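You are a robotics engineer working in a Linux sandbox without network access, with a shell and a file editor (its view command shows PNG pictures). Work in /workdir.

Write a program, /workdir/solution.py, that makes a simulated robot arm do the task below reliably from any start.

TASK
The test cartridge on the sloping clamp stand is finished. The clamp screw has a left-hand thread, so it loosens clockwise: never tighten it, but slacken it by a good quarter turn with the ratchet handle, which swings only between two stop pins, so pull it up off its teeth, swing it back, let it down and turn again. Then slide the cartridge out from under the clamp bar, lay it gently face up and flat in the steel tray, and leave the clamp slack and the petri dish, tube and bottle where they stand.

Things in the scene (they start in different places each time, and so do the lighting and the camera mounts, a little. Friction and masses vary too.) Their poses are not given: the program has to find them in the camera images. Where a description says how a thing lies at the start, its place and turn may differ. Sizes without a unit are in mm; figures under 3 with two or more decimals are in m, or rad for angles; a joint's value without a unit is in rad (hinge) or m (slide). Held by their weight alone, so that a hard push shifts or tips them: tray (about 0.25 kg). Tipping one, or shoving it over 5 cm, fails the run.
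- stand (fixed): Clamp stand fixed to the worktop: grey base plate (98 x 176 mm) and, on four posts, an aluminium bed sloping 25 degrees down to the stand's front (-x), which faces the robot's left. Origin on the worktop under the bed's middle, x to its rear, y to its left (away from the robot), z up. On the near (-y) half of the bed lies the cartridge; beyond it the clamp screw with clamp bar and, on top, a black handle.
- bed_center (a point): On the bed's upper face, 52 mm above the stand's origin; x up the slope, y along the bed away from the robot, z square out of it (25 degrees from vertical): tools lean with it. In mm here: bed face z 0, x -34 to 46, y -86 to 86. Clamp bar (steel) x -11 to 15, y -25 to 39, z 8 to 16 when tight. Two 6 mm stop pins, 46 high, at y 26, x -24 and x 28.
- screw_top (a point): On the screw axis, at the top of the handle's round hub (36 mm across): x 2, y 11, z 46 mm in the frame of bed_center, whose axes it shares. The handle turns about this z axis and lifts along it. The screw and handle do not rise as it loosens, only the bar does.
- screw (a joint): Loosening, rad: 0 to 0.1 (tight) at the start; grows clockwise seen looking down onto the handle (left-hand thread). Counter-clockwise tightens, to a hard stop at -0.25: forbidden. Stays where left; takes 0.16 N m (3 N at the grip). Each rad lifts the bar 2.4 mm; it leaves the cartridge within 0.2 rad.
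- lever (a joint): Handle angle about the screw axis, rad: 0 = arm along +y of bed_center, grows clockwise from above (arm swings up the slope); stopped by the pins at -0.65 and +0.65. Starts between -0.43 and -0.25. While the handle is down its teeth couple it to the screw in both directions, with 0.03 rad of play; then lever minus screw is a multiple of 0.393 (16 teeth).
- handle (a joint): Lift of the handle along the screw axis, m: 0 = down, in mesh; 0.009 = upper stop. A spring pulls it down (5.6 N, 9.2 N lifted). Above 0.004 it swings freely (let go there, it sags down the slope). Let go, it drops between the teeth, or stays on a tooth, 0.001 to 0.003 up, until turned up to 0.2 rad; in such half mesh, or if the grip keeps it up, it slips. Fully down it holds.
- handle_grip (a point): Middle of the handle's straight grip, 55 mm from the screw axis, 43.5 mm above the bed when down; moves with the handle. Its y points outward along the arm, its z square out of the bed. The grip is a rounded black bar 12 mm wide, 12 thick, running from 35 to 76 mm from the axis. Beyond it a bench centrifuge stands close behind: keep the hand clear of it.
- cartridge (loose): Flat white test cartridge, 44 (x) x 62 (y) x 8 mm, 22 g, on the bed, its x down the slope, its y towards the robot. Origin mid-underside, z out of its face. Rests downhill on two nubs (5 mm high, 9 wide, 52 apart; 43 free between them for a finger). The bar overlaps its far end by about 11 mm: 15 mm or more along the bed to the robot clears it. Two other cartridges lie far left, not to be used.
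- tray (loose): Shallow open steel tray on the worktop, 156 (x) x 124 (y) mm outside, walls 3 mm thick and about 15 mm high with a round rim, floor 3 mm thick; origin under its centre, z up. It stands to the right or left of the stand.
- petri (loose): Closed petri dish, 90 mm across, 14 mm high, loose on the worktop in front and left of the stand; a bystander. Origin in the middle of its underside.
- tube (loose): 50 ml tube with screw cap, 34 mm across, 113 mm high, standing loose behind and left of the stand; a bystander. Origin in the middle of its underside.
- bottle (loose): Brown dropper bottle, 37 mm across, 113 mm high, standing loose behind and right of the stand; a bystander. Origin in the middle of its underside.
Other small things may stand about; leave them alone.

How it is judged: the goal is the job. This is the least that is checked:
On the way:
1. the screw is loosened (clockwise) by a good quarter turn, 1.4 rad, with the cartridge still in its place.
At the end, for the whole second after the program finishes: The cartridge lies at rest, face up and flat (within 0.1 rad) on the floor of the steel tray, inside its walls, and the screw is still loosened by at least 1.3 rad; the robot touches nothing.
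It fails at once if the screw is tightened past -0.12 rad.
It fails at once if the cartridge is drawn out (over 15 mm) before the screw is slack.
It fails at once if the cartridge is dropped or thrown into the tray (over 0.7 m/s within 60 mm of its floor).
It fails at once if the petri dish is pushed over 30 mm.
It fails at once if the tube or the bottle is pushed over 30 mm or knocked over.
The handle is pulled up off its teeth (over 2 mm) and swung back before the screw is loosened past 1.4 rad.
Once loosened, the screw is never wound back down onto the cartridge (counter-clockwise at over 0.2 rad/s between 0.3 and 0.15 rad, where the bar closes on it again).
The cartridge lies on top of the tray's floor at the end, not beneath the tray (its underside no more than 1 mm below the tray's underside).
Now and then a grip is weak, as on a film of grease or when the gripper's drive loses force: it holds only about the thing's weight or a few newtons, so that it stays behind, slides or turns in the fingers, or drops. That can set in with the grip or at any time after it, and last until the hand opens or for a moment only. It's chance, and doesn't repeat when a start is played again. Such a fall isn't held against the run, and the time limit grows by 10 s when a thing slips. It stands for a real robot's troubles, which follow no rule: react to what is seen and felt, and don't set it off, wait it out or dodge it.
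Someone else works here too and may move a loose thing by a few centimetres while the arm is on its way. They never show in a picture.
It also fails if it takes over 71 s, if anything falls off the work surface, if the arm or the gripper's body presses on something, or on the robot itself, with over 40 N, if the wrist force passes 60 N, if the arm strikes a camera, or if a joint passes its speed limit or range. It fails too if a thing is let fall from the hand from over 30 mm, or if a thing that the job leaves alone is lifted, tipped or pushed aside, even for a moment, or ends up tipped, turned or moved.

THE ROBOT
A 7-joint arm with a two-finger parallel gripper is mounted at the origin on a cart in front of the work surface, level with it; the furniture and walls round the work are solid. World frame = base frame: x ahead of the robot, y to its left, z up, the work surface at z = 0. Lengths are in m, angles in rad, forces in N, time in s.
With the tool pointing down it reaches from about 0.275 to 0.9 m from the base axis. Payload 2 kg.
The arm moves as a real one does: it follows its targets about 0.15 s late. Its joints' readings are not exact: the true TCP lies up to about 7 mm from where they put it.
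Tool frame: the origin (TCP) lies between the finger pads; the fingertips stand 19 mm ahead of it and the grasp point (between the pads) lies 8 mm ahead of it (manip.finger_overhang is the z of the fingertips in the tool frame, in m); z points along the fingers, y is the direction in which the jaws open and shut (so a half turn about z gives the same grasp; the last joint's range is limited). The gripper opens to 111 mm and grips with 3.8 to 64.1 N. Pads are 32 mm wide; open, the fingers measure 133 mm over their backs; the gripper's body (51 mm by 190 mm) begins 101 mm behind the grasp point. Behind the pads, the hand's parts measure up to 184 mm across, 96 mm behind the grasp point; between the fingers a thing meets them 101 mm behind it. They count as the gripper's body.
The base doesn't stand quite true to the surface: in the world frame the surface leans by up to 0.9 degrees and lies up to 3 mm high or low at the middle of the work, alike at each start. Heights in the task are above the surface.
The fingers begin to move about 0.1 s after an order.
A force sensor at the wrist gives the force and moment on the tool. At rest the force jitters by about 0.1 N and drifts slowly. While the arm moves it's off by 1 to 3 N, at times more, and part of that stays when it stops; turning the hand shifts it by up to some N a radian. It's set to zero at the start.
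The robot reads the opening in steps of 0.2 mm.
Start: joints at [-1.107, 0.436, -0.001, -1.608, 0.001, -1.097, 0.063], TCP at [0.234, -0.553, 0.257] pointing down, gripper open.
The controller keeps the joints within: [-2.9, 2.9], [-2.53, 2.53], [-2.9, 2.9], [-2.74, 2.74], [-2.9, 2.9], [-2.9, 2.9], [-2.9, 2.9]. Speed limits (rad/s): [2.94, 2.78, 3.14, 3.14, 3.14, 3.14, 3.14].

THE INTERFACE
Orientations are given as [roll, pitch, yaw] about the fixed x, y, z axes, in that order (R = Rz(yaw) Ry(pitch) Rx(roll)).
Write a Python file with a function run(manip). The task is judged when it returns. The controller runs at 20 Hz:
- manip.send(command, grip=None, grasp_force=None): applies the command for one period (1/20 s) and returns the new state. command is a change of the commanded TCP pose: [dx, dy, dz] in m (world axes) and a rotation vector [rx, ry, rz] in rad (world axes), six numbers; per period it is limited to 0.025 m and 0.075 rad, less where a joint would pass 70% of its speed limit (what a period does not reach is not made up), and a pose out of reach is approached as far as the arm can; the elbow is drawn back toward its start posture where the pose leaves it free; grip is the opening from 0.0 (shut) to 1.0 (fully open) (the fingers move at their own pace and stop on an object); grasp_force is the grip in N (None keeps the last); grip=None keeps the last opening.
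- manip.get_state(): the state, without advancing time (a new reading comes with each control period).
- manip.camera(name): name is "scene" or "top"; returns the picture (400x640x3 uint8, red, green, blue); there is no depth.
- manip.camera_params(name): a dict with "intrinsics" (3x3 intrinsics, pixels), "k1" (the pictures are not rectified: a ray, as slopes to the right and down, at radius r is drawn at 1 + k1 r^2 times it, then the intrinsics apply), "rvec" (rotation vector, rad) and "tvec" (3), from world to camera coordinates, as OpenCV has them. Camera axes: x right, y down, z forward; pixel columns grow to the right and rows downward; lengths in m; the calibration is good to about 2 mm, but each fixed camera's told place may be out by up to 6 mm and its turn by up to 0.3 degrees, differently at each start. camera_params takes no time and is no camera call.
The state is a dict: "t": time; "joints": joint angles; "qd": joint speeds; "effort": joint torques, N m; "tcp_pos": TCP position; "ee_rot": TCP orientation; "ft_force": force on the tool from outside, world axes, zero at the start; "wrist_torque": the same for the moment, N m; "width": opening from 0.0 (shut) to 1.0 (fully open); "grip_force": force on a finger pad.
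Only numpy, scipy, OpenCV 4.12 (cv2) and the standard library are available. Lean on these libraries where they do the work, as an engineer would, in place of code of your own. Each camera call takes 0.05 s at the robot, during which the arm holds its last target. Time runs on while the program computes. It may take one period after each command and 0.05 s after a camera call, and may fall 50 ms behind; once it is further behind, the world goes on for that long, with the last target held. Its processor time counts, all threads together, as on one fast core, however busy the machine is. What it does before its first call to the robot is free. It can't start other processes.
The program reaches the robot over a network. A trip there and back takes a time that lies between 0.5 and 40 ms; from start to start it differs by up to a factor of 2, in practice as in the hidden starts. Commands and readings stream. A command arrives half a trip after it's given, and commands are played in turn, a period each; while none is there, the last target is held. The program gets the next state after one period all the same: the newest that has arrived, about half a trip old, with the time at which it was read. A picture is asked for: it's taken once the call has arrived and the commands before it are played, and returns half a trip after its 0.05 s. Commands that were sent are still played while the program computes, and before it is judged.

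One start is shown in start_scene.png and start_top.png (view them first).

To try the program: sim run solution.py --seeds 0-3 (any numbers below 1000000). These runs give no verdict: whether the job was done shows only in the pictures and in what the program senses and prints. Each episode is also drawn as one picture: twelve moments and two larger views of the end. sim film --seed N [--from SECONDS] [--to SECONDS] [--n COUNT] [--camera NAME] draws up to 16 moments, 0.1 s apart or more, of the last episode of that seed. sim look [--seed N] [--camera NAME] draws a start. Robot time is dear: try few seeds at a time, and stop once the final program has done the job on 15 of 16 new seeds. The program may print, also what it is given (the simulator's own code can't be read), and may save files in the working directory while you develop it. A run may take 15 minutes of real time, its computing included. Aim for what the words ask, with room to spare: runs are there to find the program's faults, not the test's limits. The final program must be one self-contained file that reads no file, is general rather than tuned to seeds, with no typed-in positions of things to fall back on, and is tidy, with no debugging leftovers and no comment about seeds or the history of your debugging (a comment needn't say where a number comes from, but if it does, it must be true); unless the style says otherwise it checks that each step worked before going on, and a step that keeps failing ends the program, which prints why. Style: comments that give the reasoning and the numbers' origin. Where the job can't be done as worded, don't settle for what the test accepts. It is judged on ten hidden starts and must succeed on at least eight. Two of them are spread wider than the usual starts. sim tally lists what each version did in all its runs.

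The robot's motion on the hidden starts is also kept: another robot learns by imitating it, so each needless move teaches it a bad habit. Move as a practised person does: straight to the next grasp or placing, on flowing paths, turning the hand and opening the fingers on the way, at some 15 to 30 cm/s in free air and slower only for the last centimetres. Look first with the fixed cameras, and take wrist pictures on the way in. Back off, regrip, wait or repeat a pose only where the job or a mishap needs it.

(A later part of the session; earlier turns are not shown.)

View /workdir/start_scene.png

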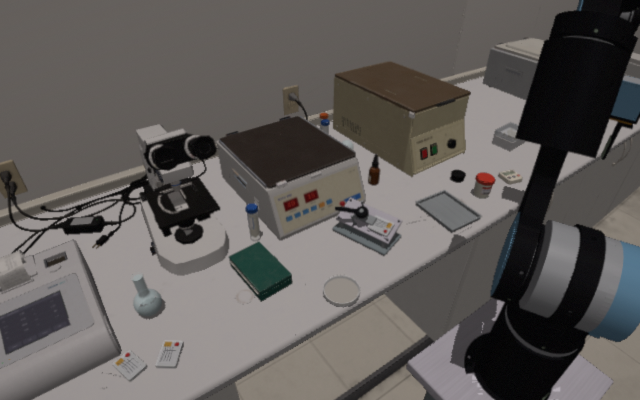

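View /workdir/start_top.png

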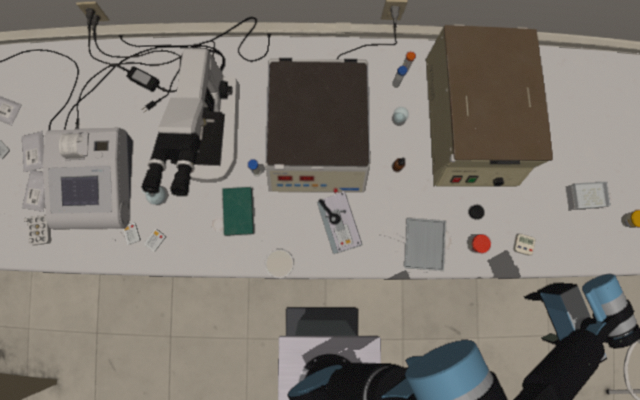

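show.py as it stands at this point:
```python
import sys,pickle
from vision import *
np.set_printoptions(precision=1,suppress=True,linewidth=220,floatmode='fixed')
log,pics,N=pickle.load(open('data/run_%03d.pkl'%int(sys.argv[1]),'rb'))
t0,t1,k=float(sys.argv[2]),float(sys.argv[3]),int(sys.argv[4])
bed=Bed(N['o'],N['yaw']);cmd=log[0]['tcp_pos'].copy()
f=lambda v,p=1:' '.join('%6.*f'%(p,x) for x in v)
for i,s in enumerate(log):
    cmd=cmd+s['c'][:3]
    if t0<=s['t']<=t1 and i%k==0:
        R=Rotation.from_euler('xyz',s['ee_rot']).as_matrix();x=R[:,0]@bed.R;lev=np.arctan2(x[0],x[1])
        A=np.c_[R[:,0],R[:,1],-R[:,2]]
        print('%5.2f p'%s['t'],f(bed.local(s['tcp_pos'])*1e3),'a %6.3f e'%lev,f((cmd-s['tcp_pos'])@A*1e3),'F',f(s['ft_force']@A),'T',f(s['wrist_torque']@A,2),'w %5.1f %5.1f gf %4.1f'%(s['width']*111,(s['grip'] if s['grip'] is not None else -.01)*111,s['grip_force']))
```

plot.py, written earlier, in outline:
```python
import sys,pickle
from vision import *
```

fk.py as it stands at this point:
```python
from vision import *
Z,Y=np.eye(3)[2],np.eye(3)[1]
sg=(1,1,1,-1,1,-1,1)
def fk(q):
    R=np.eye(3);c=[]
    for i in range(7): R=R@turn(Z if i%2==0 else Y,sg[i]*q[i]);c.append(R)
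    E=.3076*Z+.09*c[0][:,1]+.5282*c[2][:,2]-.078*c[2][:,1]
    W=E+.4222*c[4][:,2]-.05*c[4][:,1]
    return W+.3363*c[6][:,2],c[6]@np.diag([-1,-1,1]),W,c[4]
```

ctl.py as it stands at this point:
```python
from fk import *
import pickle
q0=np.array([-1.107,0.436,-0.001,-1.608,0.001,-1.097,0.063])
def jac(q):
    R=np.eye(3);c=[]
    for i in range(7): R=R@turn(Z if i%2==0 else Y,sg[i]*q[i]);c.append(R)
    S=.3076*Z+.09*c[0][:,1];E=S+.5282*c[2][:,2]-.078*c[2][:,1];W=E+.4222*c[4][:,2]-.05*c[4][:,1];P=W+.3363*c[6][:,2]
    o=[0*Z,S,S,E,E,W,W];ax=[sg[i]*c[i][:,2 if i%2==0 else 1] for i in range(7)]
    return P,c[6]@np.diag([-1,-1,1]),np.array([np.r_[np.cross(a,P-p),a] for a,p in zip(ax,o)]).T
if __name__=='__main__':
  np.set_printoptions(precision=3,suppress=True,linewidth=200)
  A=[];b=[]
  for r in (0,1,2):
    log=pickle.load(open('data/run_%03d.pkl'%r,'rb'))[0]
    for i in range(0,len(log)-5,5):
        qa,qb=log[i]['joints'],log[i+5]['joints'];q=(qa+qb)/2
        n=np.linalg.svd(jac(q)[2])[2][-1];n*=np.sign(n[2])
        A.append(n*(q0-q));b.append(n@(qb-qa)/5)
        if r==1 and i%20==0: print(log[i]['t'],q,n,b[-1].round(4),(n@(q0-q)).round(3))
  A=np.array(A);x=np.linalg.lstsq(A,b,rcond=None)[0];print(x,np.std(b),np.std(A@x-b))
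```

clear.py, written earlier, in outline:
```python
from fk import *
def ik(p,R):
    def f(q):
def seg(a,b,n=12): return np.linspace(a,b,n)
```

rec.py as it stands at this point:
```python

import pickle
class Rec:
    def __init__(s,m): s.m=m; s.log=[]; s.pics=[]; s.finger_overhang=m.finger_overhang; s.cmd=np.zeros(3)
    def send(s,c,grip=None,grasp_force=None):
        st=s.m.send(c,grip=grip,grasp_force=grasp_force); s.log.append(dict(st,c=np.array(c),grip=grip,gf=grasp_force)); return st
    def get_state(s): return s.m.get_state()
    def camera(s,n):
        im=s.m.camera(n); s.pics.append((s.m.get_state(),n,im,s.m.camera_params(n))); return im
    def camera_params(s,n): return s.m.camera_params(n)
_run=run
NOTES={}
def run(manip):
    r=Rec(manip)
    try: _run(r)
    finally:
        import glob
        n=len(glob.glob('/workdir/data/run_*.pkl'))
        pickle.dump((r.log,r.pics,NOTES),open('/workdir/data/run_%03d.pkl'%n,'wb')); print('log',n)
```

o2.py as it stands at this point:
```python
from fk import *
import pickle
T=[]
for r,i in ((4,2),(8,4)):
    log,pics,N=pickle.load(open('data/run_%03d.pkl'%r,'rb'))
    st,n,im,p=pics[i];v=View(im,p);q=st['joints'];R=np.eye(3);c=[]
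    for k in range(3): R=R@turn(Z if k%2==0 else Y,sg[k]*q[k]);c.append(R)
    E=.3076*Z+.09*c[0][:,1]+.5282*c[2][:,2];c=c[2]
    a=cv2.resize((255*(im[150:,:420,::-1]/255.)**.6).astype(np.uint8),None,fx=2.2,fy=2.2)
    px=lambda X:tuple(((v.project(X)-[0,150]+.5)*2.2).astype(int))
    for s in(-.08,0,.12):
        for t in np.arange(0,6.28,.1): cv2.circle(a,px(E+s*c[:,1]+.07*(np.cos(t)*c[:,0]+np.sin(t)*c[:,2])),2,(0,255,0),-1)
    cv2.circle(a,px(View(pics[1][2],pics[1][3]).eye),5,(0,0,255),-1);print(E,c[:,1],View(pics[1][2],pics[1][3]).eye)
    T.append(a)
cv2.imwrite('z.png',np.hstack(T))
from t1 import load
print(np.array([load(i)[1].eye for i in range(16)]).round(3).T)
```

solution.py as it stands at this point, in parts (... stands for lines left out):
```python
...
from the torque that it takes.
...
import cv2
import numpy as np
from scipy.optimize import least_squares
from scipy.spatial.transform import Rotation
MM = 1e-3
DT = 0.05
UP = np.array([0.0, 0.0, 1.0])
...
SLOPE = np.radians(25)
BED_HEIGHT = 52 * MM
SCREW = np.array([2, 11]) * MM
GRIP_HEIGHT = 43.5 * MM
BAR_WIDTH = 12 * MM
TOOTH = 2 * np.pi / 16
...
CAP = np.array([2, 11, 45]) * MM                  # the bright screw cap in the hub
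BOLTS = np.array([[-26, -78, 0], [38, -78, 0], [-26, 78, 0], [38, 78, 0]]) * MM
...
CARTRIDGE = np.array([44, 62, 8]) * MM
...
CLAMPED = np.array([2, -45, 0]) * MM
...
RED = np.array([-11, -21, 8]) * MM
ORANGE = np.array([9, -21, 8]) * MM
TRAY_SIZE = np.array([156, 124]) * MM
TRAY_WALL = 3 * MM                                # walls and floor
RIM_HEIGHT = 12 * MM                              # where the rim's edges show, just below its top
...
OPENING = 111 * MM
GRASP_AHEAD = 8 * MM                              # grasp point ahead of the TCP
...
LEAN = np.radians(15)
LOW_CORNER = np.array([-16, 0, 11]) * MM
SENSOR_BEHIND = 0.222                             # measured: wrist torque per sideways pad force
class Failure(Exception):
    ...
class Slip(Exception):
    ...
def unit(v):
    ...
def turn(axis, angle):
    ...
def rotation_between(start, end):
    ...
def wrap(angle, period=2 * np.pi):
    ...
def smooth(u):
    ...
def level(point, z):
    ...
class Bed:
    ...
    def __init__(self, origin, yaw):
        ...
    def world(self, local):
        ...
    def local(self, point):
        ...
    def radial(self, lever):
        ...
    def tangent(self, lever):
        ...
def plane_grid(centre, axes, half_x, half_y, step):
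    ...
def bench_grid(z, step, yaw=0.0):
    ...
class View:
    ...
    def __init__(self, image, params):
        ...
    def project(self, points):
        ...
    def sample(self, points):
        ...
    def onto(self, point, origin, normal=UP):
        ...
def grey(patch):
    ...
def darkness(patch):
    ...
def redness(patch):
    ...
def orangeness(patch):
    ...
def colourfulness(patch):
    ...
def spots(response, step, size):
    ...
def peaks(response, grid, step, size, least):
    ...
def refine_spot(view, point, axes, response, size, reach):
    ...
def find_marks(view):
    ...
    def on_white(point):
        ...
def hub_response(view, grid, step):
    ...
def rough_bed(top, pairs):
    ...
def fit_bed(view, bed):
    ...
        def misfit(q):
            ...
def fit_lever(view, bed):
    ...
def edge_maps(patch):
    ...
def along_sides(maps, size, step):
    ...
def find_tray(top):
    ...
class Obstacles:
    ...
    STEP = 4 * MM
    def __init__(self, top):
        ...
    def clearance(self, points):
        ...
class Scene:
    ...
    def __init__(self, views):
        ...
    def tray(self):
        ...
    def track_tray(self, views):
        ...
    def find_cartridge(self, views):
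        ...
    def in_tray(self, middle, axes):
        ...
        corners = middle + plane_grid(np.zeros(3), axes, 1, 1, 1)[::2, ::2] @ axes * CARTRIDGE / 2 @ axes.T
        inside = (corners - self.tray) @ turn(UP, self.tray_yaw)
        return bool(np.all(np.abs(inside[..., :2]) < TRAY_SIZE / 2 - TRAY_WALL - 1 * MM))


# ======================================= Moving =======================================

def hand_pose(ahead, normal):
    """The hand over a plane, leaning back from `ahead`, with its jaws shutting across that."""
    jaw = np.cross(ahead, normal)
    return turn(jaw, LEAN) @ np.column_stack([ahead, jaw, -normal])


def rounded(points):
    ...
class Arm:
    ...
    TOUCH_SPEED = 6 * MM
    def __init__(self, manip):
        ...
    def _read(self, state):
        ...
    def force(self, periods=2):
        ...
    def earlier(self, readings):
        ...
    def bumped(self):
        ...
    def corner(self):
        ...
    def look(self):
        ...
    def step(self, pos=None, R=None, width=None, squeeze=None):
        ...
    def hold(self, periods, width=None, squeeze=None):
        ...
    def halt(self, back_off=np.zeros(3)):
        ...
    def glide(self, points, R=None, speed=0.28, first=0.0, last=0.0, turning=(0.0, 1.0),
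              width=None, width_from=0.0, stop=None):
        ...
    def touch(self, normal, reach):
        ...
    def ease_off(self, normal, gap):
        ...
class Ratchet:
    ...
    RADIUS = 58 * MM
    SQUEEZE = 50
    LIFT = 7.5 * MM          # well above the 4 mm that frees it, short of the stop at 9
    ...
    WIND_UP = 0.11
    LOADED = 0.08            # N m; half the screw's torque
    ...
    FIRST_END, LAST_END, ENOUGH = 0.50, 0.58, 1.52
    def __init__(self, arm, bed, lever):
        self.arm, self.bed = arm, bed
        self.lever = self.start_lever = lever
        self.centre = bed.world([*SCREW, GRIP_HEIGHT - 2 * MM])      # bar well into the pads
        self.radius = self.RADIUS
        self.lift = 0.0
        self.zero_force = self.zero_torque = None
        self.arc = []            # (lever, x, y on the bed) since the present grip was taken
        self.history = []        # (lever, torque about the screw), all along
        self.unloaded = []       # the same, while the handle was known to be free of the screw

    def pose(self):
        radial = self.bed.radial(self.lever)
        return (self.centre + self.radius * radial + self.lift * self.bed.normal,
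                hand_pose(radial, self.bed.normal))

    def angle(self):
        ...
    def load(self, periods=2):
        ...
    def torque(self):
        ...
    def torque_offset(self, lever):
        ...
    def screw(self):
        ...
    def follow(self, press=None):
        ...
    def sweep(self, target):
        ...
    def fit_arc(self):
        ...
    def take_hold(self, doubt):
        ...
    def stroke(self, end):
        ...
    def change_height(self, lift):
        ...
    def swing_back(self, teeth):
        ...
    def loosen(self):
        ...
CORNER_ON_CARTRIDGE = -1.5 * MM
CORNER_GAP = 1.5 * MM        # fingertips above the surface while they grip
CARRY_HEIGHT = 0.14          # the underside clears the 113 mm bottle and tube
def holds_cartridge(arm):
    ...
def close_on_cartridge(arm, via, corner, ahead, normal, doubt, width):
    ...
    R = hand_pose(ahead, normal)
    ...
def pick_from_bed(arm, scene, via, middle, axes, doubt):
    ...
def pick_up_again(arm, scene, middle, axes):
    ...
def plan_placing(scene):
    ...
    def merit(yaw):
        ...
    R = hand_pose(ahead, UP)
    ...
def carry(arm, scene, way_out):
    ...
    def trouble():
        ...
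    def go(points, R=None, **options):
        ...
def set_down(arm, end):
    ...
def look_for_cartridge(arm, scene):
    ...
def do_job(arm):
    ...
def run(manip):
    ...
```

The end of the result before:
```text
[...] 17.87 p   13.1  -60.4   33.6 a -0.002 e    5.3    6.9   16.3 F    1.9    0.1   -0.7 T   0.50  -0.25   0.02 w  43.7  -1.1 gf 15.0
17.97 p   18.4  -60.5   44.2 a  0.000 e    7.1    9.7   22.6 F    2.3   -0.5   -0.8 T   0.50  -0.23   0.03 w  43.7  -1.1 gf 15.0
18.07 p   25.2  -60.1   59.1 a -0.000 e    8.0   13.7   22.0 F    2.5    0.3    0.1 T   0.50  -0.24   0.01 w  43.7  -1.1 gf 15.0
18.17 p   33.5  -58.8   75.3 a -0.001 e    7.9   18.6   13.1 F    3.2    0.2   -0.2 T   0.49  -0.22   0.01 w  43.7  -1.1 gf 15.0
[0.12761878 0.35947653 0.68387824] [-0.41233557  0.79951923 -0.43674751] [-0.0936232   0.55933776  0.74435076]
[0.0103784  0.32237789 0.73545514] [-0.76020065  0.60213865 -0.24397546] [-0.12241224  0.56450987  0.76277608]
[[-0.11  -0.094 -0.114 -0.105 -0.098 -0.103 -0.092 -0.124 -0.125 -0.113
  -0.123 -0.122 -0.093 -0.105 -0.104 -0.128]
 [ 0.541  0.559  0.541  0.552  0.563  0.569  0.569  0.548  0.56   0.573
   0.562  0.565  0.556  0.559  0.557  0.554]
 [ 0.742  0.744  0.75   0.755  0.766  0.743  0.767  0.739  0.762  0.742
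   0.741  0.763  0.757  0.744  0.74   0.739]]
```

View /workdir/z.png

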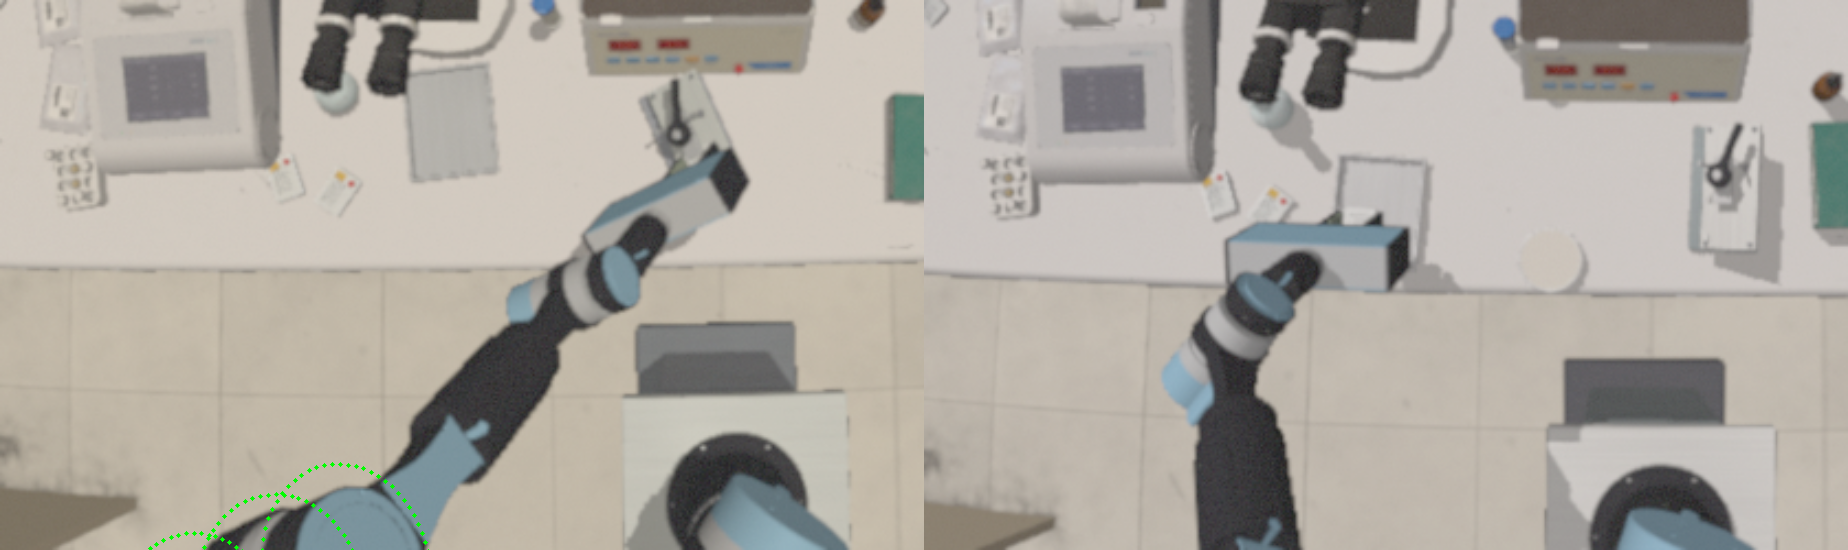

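```bash
cd /workdir; sed -i 's/((4,2),(8,4))/((0,4),(0,5))/; s/im\[150:,:420/im[0:,200:/; s/\[0,150\]/[200,0]/; s/(-.08,0,.12)/(-.08,0,.09)/' o2.py; python3 o2.py >/dev/null; python3 - <<'E'
import pickle,numpy as np
for r in range(4,12):
    log=pickle.load(open('/workdir/data/run_%03d.pkl'%r,'rb'))[0]
    L=[s for s in log if 14<s['grip_force']<16 and s['width']>.3]
    o=[];w=None
    for s in L:
        x=round(s['width']*111,1)
        if x!=w:o.append('%.2f:%.1f'%(s['t'],x));w=x
    print(r,*o)
E
python3 show.py 6 18.2 21.8 3 | cut -c1-150
```

View /workdir/z.png

```text
4 17.45:43.7
5 16.75:43.7
6 16.60:43.7 19.73:42.7
7 16.35:43.7 16.40:43.4
8 16.23:43.7
9 16.65:43.7
10 17.24:43.7
11 19.45:43.7
18.32 p   72.6  -39.3   89.4 a -0.035 e    8.7   28.0  -13.9 F   -2.9   -1.4    0.9 T   0.49  -0.31   0.02 w  43.7  -1.1 gf 15.0
18.48 p   98.9  -25.4   78.5 a -0.055 e    8.5   26.5  -13.2 F   -3.2   -0.4    0.9 T   0.37  -0.30   0.02 w  43.7  -1.1 gf 15.0
18.62 p  122.7  -11.6   67.1 a -0.079 e    8.4   27.6  -11.4 F   -0.7   -1.5   -1.8 T   0.33  -0.32   0.02 w  43.7  -1.1 gf 15.0
18.77 p  146.4    2.3   56.1 a -0.102 e    8.0   28.8   -9.8 F   -1.4   -0.8   -0.5 T   0.27  -0.31   0.02 w  43.7  -1.1 gf 15.0
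18.93 p  170.7   15.4   44.5 a -0.124 e    8.6   29.3   -8.0 F   -1.7   -1.2    2.7 T   0.20  -0.33   0.02 w  43.7  -1.1 gf 15.0
19.07 p  195.6   30.7   33.8 a -0.140 e    7.0   28.7   -6.9 F   -0.9   -1.5    0.1 T   0.13  -0.31   0.02 w  43.7  -1.1 gf 15.0
19.23 p  221.2   45.4   22.9 a -0.153 e    6.0   25.5   -6.1 F   -1.2   -0.3   -0.9 T   0.08  -0.32   0.03 w  43.7  -1.1 gf 15.0
19.38 p  244.6   59.0   12.5 a -0.161 e    4.3   17.3   -9.9 F   -2.0    0.2   -0.3 T   0.01  -0.34   0.02 w  43.7  -1.1 gf 15.0
19.52 p  258.6   70.5    0.5 a -0.166 e    1.4    4.7  -21.0 F   -2.6   -0.7    0.3 T  -0.06  -0.29   0.03 w  43.7  -1.1 gf 15.0
19.68 p  256.3   78.1  -16.1 a -0.172 e    0.1   -2.1  -21.1 F   -2.0   -0.6   -0.0 T  -0.05  -0.32   0.02 w  43.9  -1.1 gf  1.5
19.82 p  245.7   82.5  -31.8 a -0.179 e    0.1   -0.5  -12.4 F   -2.3   -1.6   -0.1 T   0.01  -0.35   0.03 w  42.7  -1.1 gf 15.0
20.10 p  238.2   86.5  -41.4 a -0.181 e    2.0    0.8  -11.6 F   -2.5   -1.3    1.4 T   0.04  -0.37   0.02 w  42.7  -1.1 gf 15.0
20.25 p  233.8   93.0  -48.8 a -0.179 e    2.7   -0.4  -21.9 F   -1.3   -1.8    1.4 T   0.02  -0.34   0.04 w  42.7  -1.1 gf 15.0
20.40 p  222.8  101.2  -65.6 a -0.180 e   -0.0   -0.3  -21.9 F   -1.9   -2.3   -0.4 T   0.03  -0.31   0.03 w  42.7  -1.1 gf 15.0
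20.55 p  212.5  105.6  -84.9 a -0.180 e   -2.1   -0.5  -17.7 F   -2.8   -0.2   -0.5 T  -0.02  -0.36   0.02 w  42.7  -1.1 gf 15.0
20.70 p  203.9  108.2  -99.8 a -0.181 e   -3.1    0.1  -12.3 F   -2.4   -0.0   -0.2 T   0.02  -0.34   0.03 w  42.7  -1.1 gf 15.0
20.85 p  199.2  108.6 -110.4 a -0.180 e   -1.6   -0.2   -6.8 F   -1.2   -1.1    0.5 T   0.01  -0.35   0.02 w  42.7  -1.1 gf 15.0
21.00 p  197.0  109.0 -115.6 a -0.179 e   -0.8   -0.6   -2.7 F   -1.8   -1.1   -0.0 T   0.02  -0.35   0.02 w  42.7  -1.1 gf 15.0
21.15 p  196.5  109.4 -116.8 a -0.179 e   -1.0   -0.7   -2.2 F   -1.9   -0.3    0.1 T   0.01  -0.35   0.02 w  42.7  -1.1 gf 15.0
21.30 p  196.1  109.5 -117.5 a -0.179 e   -1.2   -0.7   -2.2 F   -1.8   -0.7    0.1 T   0.01  -0.35   0.03 w  42.7  -1.1 gf 15.0
21.45 p  195.4  109.3 -118.7 a -0.179 e   -0.9   -0.6   -1.8 F   -1.8   -0.7    0.6 T   0.01  -0.34   0.03 w  42.7  -1.1 gf 15.0
21.60 p  194.8  109.2 -119.7 a -0.179 e   -0.7   -0.4   -1.5 F   -2.0   -0.6    0.2 T   0.02  -0.35   0.03 w  42.7  -1.1 gf 15.0
21.75 p  194.3  109.2 -120.5 a -0.179 e   -0.8   -0.3   -1.5 F   -1.8   -0.6   -0.0 T   0.01  -0.34   0.03 w  42.7  -1.1 gf 15.0
```

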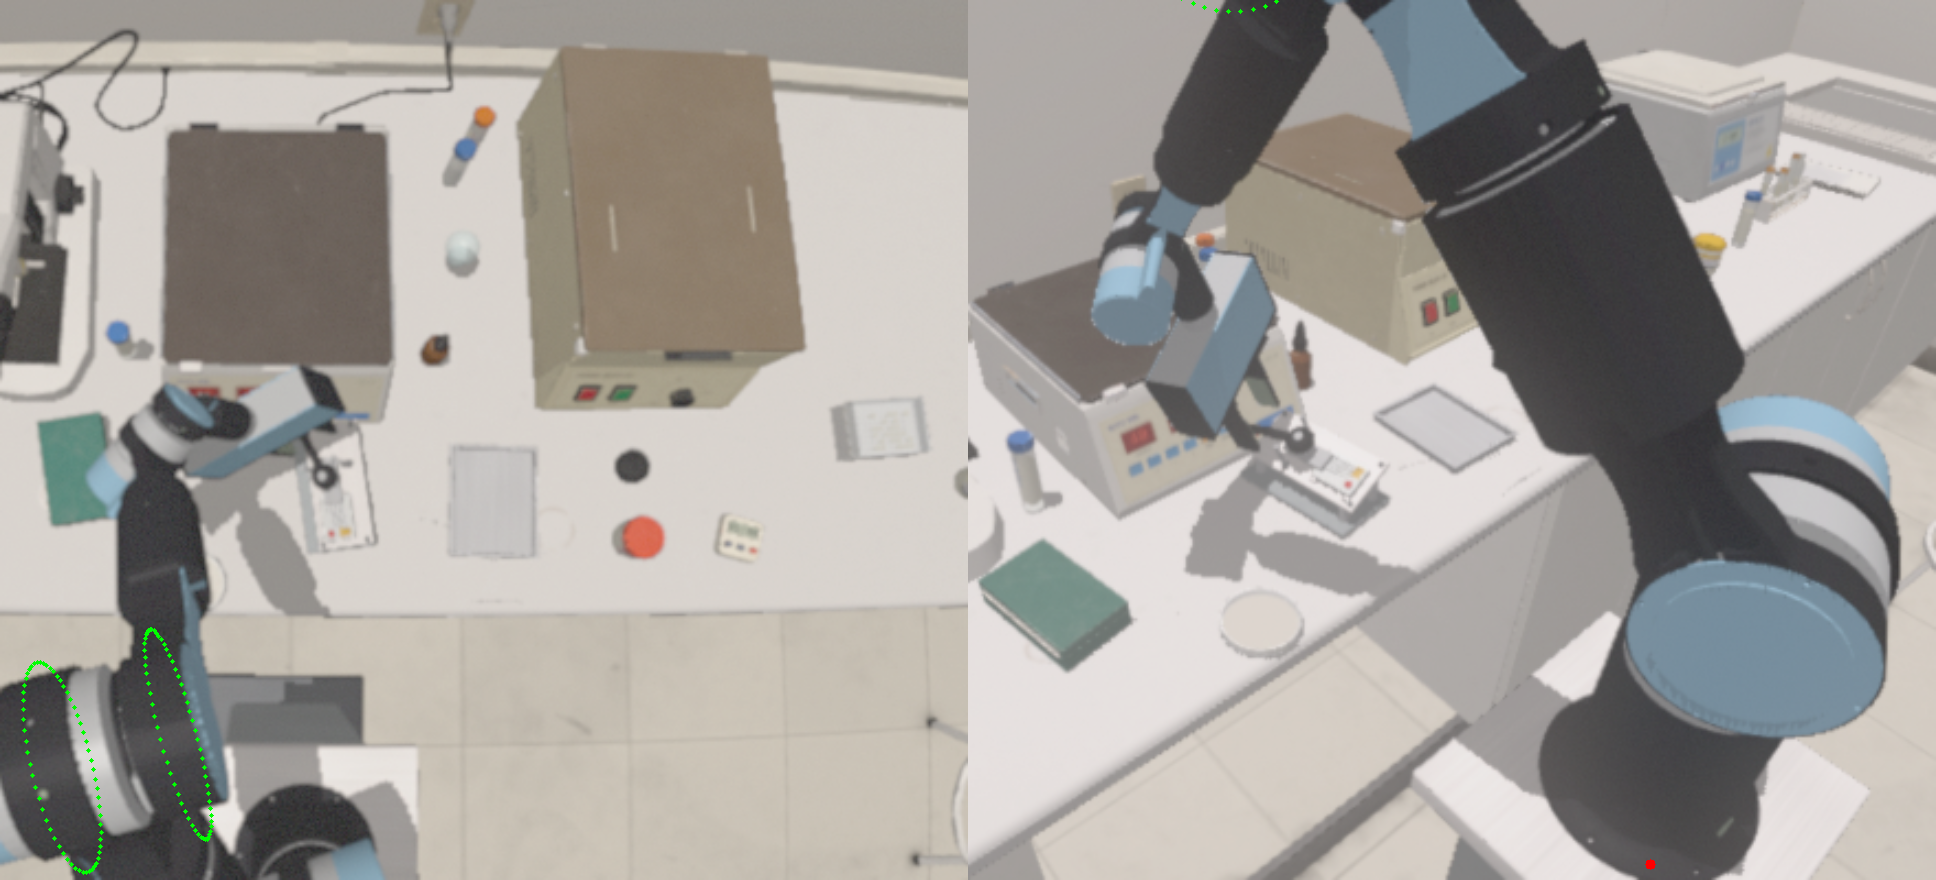

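```bash
cd /workdir; python3 - <<'E'
from plot import *
from fk import fk
S=[]
for r in (7,10):
    log=pickle.load(open('data/run_%03d.pkl'%r,'rb'))[0]
    t=np.array([s['t'] for s in log])[:440];log=log[:440]
    S+= [('q run %d: b g r k m y c'%r,np.array([s['joints'] for s in log]).T),('wrist xyz',np.array([fk(s['joints'])[2] for s in log]).T)]
plot(t,S,H=280)
E
```

View /workdir/z.png

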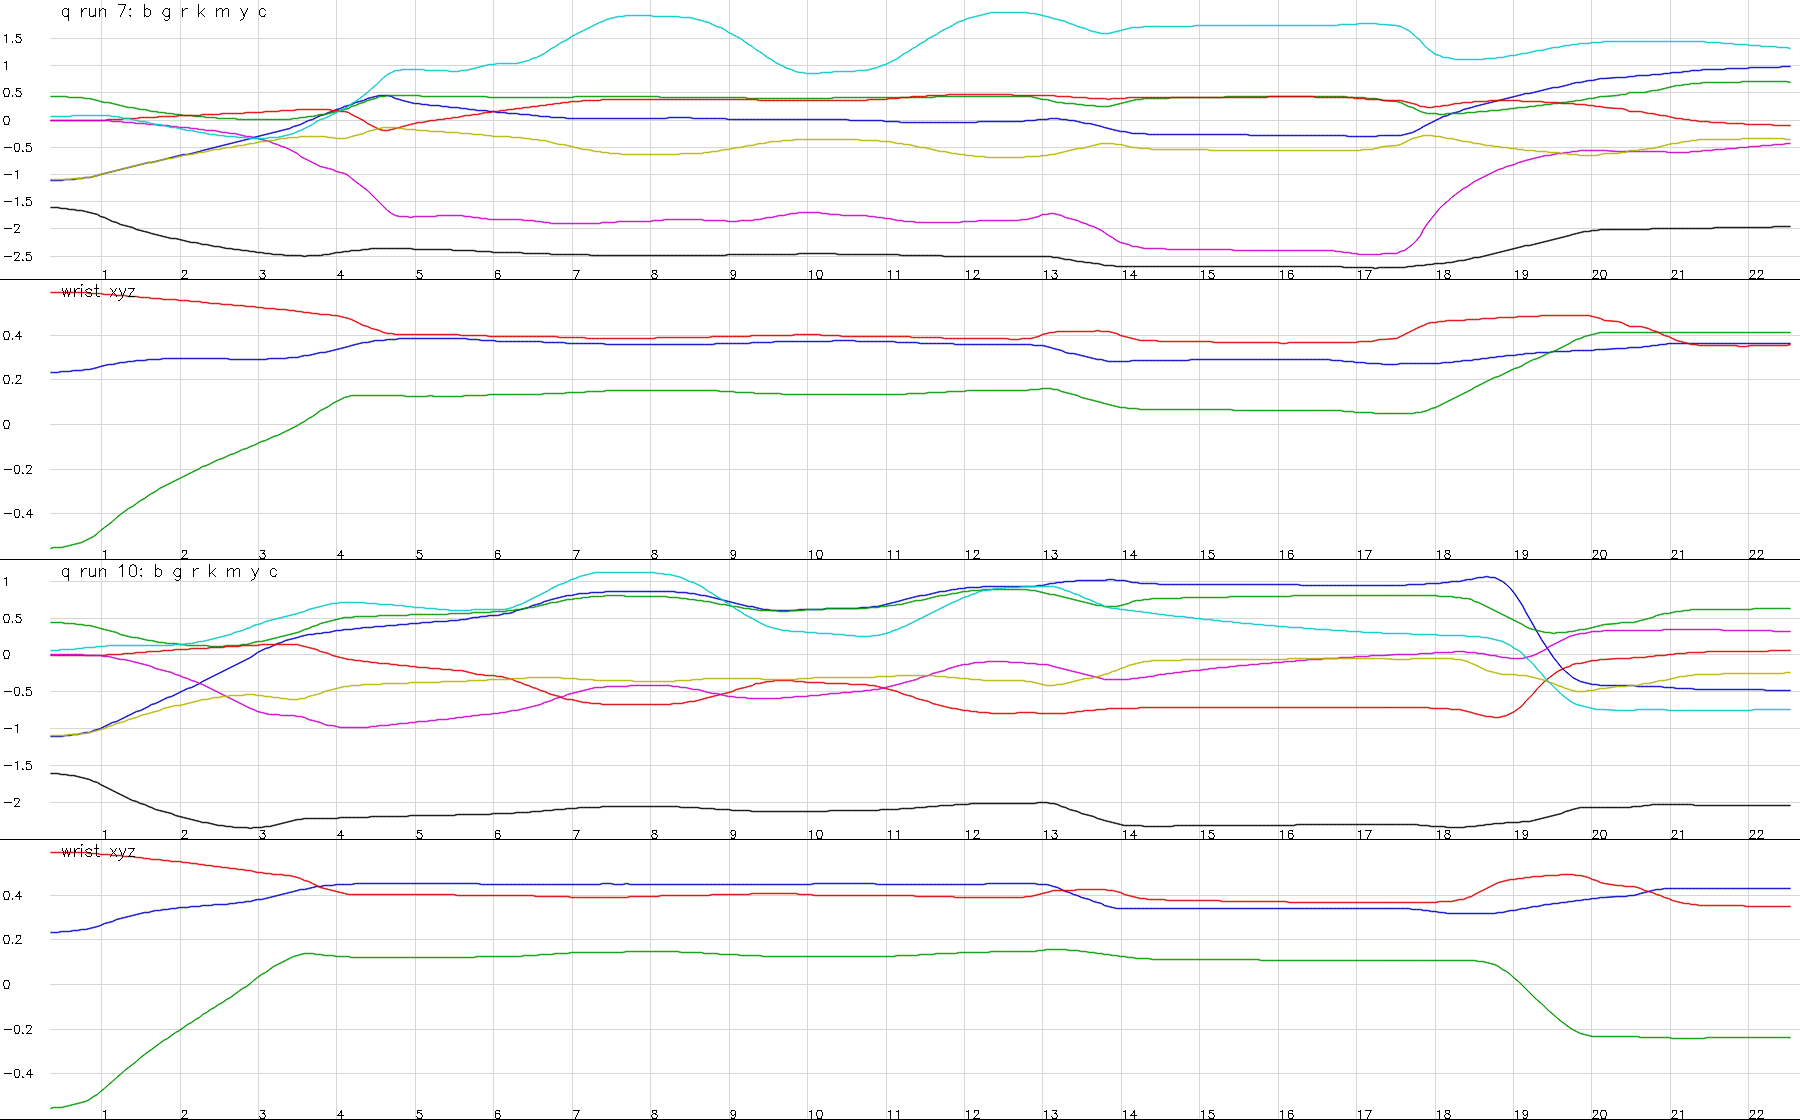

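```bash
cd /workdir; python3 - <<'E'
s=open('solution.py').read()
def rep(a,b):
    global s
    assert s.count(a)==1,a
    s=s.replace(a,b)
rep('''def hand_pose(ahead, normal):''','''def hand_pose(ahead, normal, lean=LEAN):''')
rep("turn(jaw, LEAN) @","turn(jaw, lean) @")
rep("hand_pose(radial, self.bed.normal))","hand_pose(radial, self.bed.normal, self.lean))")
rep("        self.radius = self.RADIUS\n","        self.radius = self.RADIUS\n        self.lean = LEAN\n")
open('solution.py','w').write(s)
E
cat > mock.py <<'E'
import solution as S,sys,types
from solution import *
from ctl import jac,q0,sg
from clear import clearance
Wt=np.array([0,1,1,1,1,1,0])*.035
class M:
    def __init__(s): s.q=q0.copy();s.p,s.R,_=jac(s.q);s.Q=[];s.k=0
    def get_state(s): return dict(ee_rot=Rotation.from_matrix(s.R).as_euler('xyz'),tcp_pos=s.p.copy(),width=44/111,grip_force=50,ft_force=np.zeros(3),wrist_torque=np.zeros(3))
    def send(s,c,grip=None,grasp_force=None):
        s.p=s.p+c[:3];s.R=turn(c[3:],1)@s.R
        for it in range(2):
            P,Rc,J=jac(s.q);Ji=np.linalg.pinv(J)
            s.q=s.q+Ji@np.r_[s.p-P,rotation_between(Rc,s.R)]+(it==0)*(np.eye(7)-Ji@J)@(Wt*(q0-s.q))
        s.Q.append(np.r_[s.q,s.k]);return s.get_state()
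def camd(q):
    R=np.eye(3);c=[]
    for i in range(3): R=R@turn(np.eye(3)[2 if i%2==0 else 1],sg[i]*q[i]);c.append(R)
    d=np.array([-.095,.545,.745])-(.3076*UP+.09*c[0][:,1]+.5282*c[2][:,2]);a=d@c[2][:,1]
    return np.hypot(max(a-.09,0),max(np.sqrt(d@d-a*a)-.06,0))
def flow(x,y,yaw,trays,lean=None,turning=(0,.85)):
    import copy
    m=M();arm=Arm(m);bed=Bed([x,y,.049],np.radians(yaw));r=Ratchet(arm,bed,-.34)
    if lean is not None: r.lean=np.radians(lean)
    p,R=r.pose();arm.glide([p-.09*R[:,2],p],R,turning=turning);arm.hold(22);m.k=1
    for tg,h in((.5,11),(-.42,18),(.58,5)):
        for r.lever in r.sweep(tg): arm.step(*r.pose())
        arm.hold(h)
    m.k=2;arm.touch=lambda *a:arm.hold(12) or True
    sc=types.SimpleNamespace(bed=bed,track_tray=lambda v:0,obstacles=types.SimpleNamespace(clearance=lambda b:np.ones(3)),tray_yaw=0.)
    w=pick_from_bed(arm,sc,[arm.goal+.036*bed.normal],bed.world(CLAMPED),bed.R,.002);del arm.touch
    n=len(m.Q);out=[np.array(m.Q)]
    for t in trays:
        a=copy.deepcopy(arm);a.manip.k=3;a.look=lambda:0;sc.tray=np.r_[t,0];carry(a,sc,w);a.hold(20);out.append(np.array(a.manip.Q[n:]))
    return out
def rep(Q):
    C=np.array([[*clearance(q[:7]),camd(q)] for q in Q[::3]]).min(0)*1e3
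    return 'q4 %.2f q5 %5.2f qd %.1f eye %3.0f cf %3.0f cam %3.0f'%(Q[:,3].min(),Q[:,4].min(),abs(np.diff(Q[:,:7],axis=0)).max()*20,*C)
if __name__=='__main__':
  for x,y,yaw in[(.481,.028,38),(.455,-.09,40),(.46,.09,40),(.47,-.05,22),(.46,0,10)]:
    for lean,tu in((15,(0,.85)),(9,(0,.85)),(15,(0,.6)),(9,(0,.6)),(3,(0,.85))):
        o=flow(x,y,yaw,[(.42,.45),(.44,-.25)],lean,tu);print(x,y,yaw,lean,tu[1],*[rep(Q) for Q in o],sep=' | ')
E
OMP_NUM_THREADS=1 python3 mock.py
```

```text
0.481 | 0.028 | 38 | 15 | 0.85 | q4 -2.75 q5 -2.28 qd 1.7 eye 215 cf  69 cam 359 | q4 -2.80 q5 -2.16 qd 1.6 eye 139 cf 132 cam 196 | q4 -2.80 q5 -2.16 qd 3.7 eye 328 cf 120 cam 418
0.481 | 0.028 | 38 | 9 | 0.85 | q4 -2.48 q5 -1.27 qd 0.7 eye 155 cf  68 cam 160 | q4 -2.48 q5  0.08 qd 0.9 eye 139 cf 132 cam  98 | q4 -2.48 q5  0.11 qd 1.5 eye 285 cf 120 cam 251
0.481 | 0.028 | 38 | 15 | 0.6 | q4 -2.75 q5 -2.28 qd 2.9 eye 215 cf  69 cam 372 | q4 -2.80 q5 -2.16 qd 1.6 eye 139 cf 132 cam 196 | q4 -2.80 q5 -2.16 qd 3.7 eye 328 cf 120 cam 418
0.481 | 0.028 | 38 | 9 | 0.6 | q4 -2.54 q5 -1.32 qd 1.7 eye 159 cf  68 cam 161 | q4 -2.48 q5  0.07 qd 0.8 eye 139 cf 132 cam  98 | q4 -2.48 q5  0.11 qd 1.5 eye 286 cf 120 cam 251
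0.481 | 0.028 | 38 | 3 | 0.85 | q4 -2.46 q5 -1.03 qd 0.9 eye 140 cf  68 cam 190 | q4 -2.48 q5  0.06 qd 0.8 eye 139 cf 132 cam  99 | q4 -2.48 q5  0.06 qd 1.5 eye 291 cf 120 cam 250
0.455 | -0.09 | 40 | 15 | 0.85 | q4 -2.55 q5 -1.03 qd 2.1 eye 237 cf  94 cam 271 | q4 -2.59 q5  0.08 qd 1.9 eye 139 cf 156 cam  95 | q4 -2.59 q5  0.08 qd 1.2 eye 357 cf 120 cam 389
0.455 | -0.09 | 40 | 9 | 0.85 | q4 -2.85 q5 -2.55 qd 2.8 eye 310 cf  94 cam 375 | q4 -2.89 q5 -3.26 qd 15.9 eye 139 cf 156 cam 102 | q4 -2.89 q5 -2.93 qd 7.7 eye 445 cf 120 cam 475
0.455 | -0.09 | 40 | 15 | 0.6 | q4 -2.55 q5 -1.14 qd 3.4 eye 237 cf  94 cam 271 | q4 -2.59 q5  0.08 qd 1.9 eye 139 cf 156 cam  95 | q4 -2.59 q5  0.08 qd 1.2 eye 357 cf 120 cam 389
0.455 | -0.09 | 40 | 9 | 0.6 | q4 -2.85 q5 -2.55 qd 2.5 eye 310 cf  94 cam 385 | q4 -2.89 q5 -3.26 qd 15.9 eye 139 cf 156 cam 102 | q4 -2.89 q5 -2.93 qd 7.7 eye 445 cf 120 cam 475
0.455 | -0.09 | 40 | 3 | 0.85 | q4 -2.82 q5 -2.84 qd 3.0 eye 273 cf  93 cam 381 | q4 -2.87 q5 -3.27 qd 11.6 eye 139 cf 156 cam 102 | q4 -2.87 q5 -2.96 qd 6.4 eye 445 cf 120 cam 476
0.46 | 0.09 | 40 | 15 | 0.85 | q4 -2.73 q5 -2.24 qd 1.2 eye 187 cf  89 cam 364 | q4 -2.80 q5 -2.14 qd 1.7 eye 139 cf 151 cam 190 | q4 -2.80 q5 -2.14 qd 3.2 eye 300 cf 120 cam 396
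0.46 | 0.09 | 40 | 9 | 0.85 | q4 -2.53 q5 -1.24 qd 0.7 eye 163 cf  89 cam 119 | q4 -2.48 q5  0.07 qd 0.8 eye 139 cf 151 cam  98 | q4 -2.48 q5  0.09 qd 1.6 eye 296 cf 120 cam 180
0.46 | 0.09 | 40 | 15 | 0.6 | q4 -2.73 q5 -2.24 qd 2.6 eye 189 cf  89 cam 357 | q4 -2.80 q5 -2.13 qd 1.7 eye 139 cf 151 cam 190 | q4 -2.80 q5 -2.13 qd 3.2 eye 300 cf 120 cam 396
0.46 | 0.09 | 40 | 9 | 0.6 | q4 -2.60 q5 -1.29 qd 1.7 eye 164 cf  89 cam 124 | q4 -2.48 q5  0.07 qd 0.8 eye 139 cf 151 cam  99 | q4 -2.48 q5  0.07 qd 1.6 eye 299 cf 120 cam 178
0.46 | 0.09 | 40 | 3 | 0.85 | q4 -2.47 q5 -0.99 qd 0.9 eye 131 cf  89 cam 137 | q4 -2.48 q5  0.04 qd 0.8 eye 139 cf 151 cam  99 | q4 -2.48 q5  0.04 qd 1.6 eye 300 cf 120 cam 176
0.47 | -0.05 | 22 | 15 | 0.85 | q4 -2.72 q5 -2.23 qd 1.3 eye 238 cf  70 cam 360 | q4 -2.78 q5 -2.13 qd 1.6 eye 139 cf 148 cam 186 | q4 -2.78 q5 -2.13 qd 3.3 eye 349 cf 120 cam 418
0.47 | -0.05 | 22 | 9 | 0.85 | q4 -2.44 q5 -1.09 qd 0.6 eye 166 cf  70 cam 208 | q4 -2.46 q5  0.04 qd 0.8 eye 139 cf 148 cam 104 | q4 -2.46 q5  0.10 qd 2.0 eye 293 cf 120 cam 247
0.47 | -0.05 | 22 | 15 | 0.6 | q4 -2.72 q5 -2.23 qd 2.0 eye 238 cf  70 cam 363 | q4 -2.78 q5 -2.13 qd 1.6 eye 139 cf 148 cam 186 | q4 -2.78 q5 -2.13 qd 3.3 eye 349 cf 120 cam 418
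0.47 | -0.05 | 22 | 9 | 0.6 | q4 -2.46 q5 -1.09 qd 1.2 eye 166 cf  70 cam 208 | q4 -2.46 q5  0.04 qd 0.8 eye 139 cf 148 cam 104 | q4 -2.46 q5  0.10 qd 2.0 eye 293 cf 120 cam 247
0.47 | -0.05 | 22 | 3 | 0.85 | q4 -2.45 q5 -0.90 qd 0.9 eye 158 cf  70 cam 217 | q4 -2.47 q5  0.03 qd 0.8 eye 139 cf 148 cam 105 | q4 -2.47 q5  0.03 qd 2.0 eye 299 cf 120 cam 247
0.46 | 0 | 10 | 15 | 0.85 | q4 -2.42 q5 -1.13 qd 0.7 eye 153 cf  73 cam 154 | q4 -2.39 q5 -0.05 qd 0.6 eye 139 cf 161 cam 117 | q4 -2.39 q5 -0.08 qd 2.1 eye 270 cf 120 cam 149
0.46 | 0 | 10 | 9 | 0.85 | q4 -2.38 q5 -0.87 qd 0.7 eye 138 cf  73 cam 165 | q4 -2.40 q5 -0.13 qd 0.7 eye 139 cf 161 cam 119 | q4 -2.40 q5 -0.13 qd 2.1 eye 274 cf 120 cam 150
0.46 | 0 | 10 | 15 | 0.6 | q4 -2.50 q5 -1.15 qd 1.2 eye 154 cf  73 cam 155 | q4 -2.39 q5 -0.06 qd 0.6 eye 139 cf 161 cam 117 | q4 -2.39 q5 -0.09 qd 2.1 eye 270 cf 120 cam 149
0.46 | 0 | 10 | 9 | 0.6 | q4 -2.43 q5 -0.87 qd 0.8 eye 138 cf  73 cam 165 | q4 -2.40 q5 -0.13 qd 0.7 eye 139 cf 161 cam 119 | q4 -2.40 q5 -0.13 qd 2.1 eye 274 cf 120 cam 150
0.46 | 0 | 10 | 3 | 0.85 | q4 -2.39 q5 -0.73 qd 0.9 eye 119 cf  73 cam 167 | q4 -2.40 q5 -0.19 qd 0.7 eye 139 cf 161 cam 120 | q4 -2.40 q5 -0.19 qd 2.1 eye 276 cf 120 cam 151
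```

```bash
cd /workdir; cat > mock2.py <<'E'
from mock import *
import itertools,multiprocessing as mp
def one(a):
    (x,y,yaw),(lean,l0,arc,tu,hgt)=a
    m=M();arm=Arm(m);bed=Bed([x,y,.049],np.radians(yaw));r=Ratchet(arm,bed,-.40);r.lean=np.radians(lean)
    p,R=r.pose();R0=hand_pose(bed.radial(-.40),bed.normal,np.radians(l0));pre=p-hgt*R0[:,2]
    mid=(arm.goal+pre)/2;mid=mid+arc*unit(level(mid,0))
    if l0==lean: arm.glide([mid,pre,p] if arc else [pre,p],R,turning=tu)
    else:
        arm.glide([mid,pre] if arc else [pre],R0,turning=tu,last=.1);arm.glide([p],R,first=.1)
    arm.hold(20)
    for r.lever in r.sweep(.5): arm.step(*r.pose())
    arm.hold(30);Q=np.array(m.Q)
    return Q[-1,4]<-1.2,abs(np.diff(Q[:,:7],axis=0)).max()*20
G=list(itertools.product((.455,.475,.5),(-.1,-.03,.08),(10,25,40)))
if __name__=='__main__':
  with mp.Pool(4) as P:
    for v in[(15,15,0,(0,.85),.09),(9,9,0,(0,.85),.09),(9,9,.1,(0,.85),.09),(9,9,.1,(0,.5),.09),(15,15,.1,(0,.5),.09),(15,0,0,(0,1),.09),(15,0,.1,(0,.6),.09),(15,-10,.1,(0,.6),.09),(9,-10,.1,(0,.6),.09),(9,-10,0,(0,.7),.09),(0,0,.1,(0,.6),.09),(0,0,0,(0,.85),.09)]:
        o=P.map(one,[(g,v) for g in G]);print(v,' '.join(''.join('X' if b else '.' for b,_ in o[i:i+3]) for i in range(0,27,3)),'%.1f'%max(q for b,q in o if not b))
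E
OMP_NUM_THREADS=1 python3 mock2.py
```

```text
(15, 15, 0, (0, 0.85), 0.09) ... .XX ..X ... .X. ..X ... ... ... 4.2
(9, 9, 0, (0, 0.85), 0.09) ..X ..X ... ... ..X ... ... ... ... 2.4
(9, 9, 0.1, (0, 0.85), 0.09) ... ..X ... ... ... ... ... ... ... 2.1
(9, 9, 0.1, (0, 0.5), 0.09) ... ... ... ... ... ... ... ... ... 1.8
(15, 15, 0.1, (0, 0.5), 0.09) ... ... ..X ... ... ... ... ... ... 2.3
(15, 0, 0, (0, 1), 0.09) ..X ..X ..X ..X ..X ..X ... ... ... 6.1
(15, 0, 0.1, (0, 0.6), 0.09) ... ... ... ... ... ... ... ... ... 5.3
(15, -10, 0.1, (0, 0.6), 0.09) ... ... ... ... ... ... ... ... ... 23.4
(9, -10, 0.1, (0, 0.6), 0.09) ..X ... ... ... ... ... ... ... ... 3.2
(9, -10, 0, (0, 0.7), 0.09) ..X ..X ... ..X ... ... ... ... ... 1.8
(0, 0, 0.1, (0, 0.6), 0.09) ... ... ... ... ... ... ... ... ... 1.1
(0, 0, 0, (0, 0.85), 0.09) ... ... ... ... ... ... ... ... ... 0.8
```

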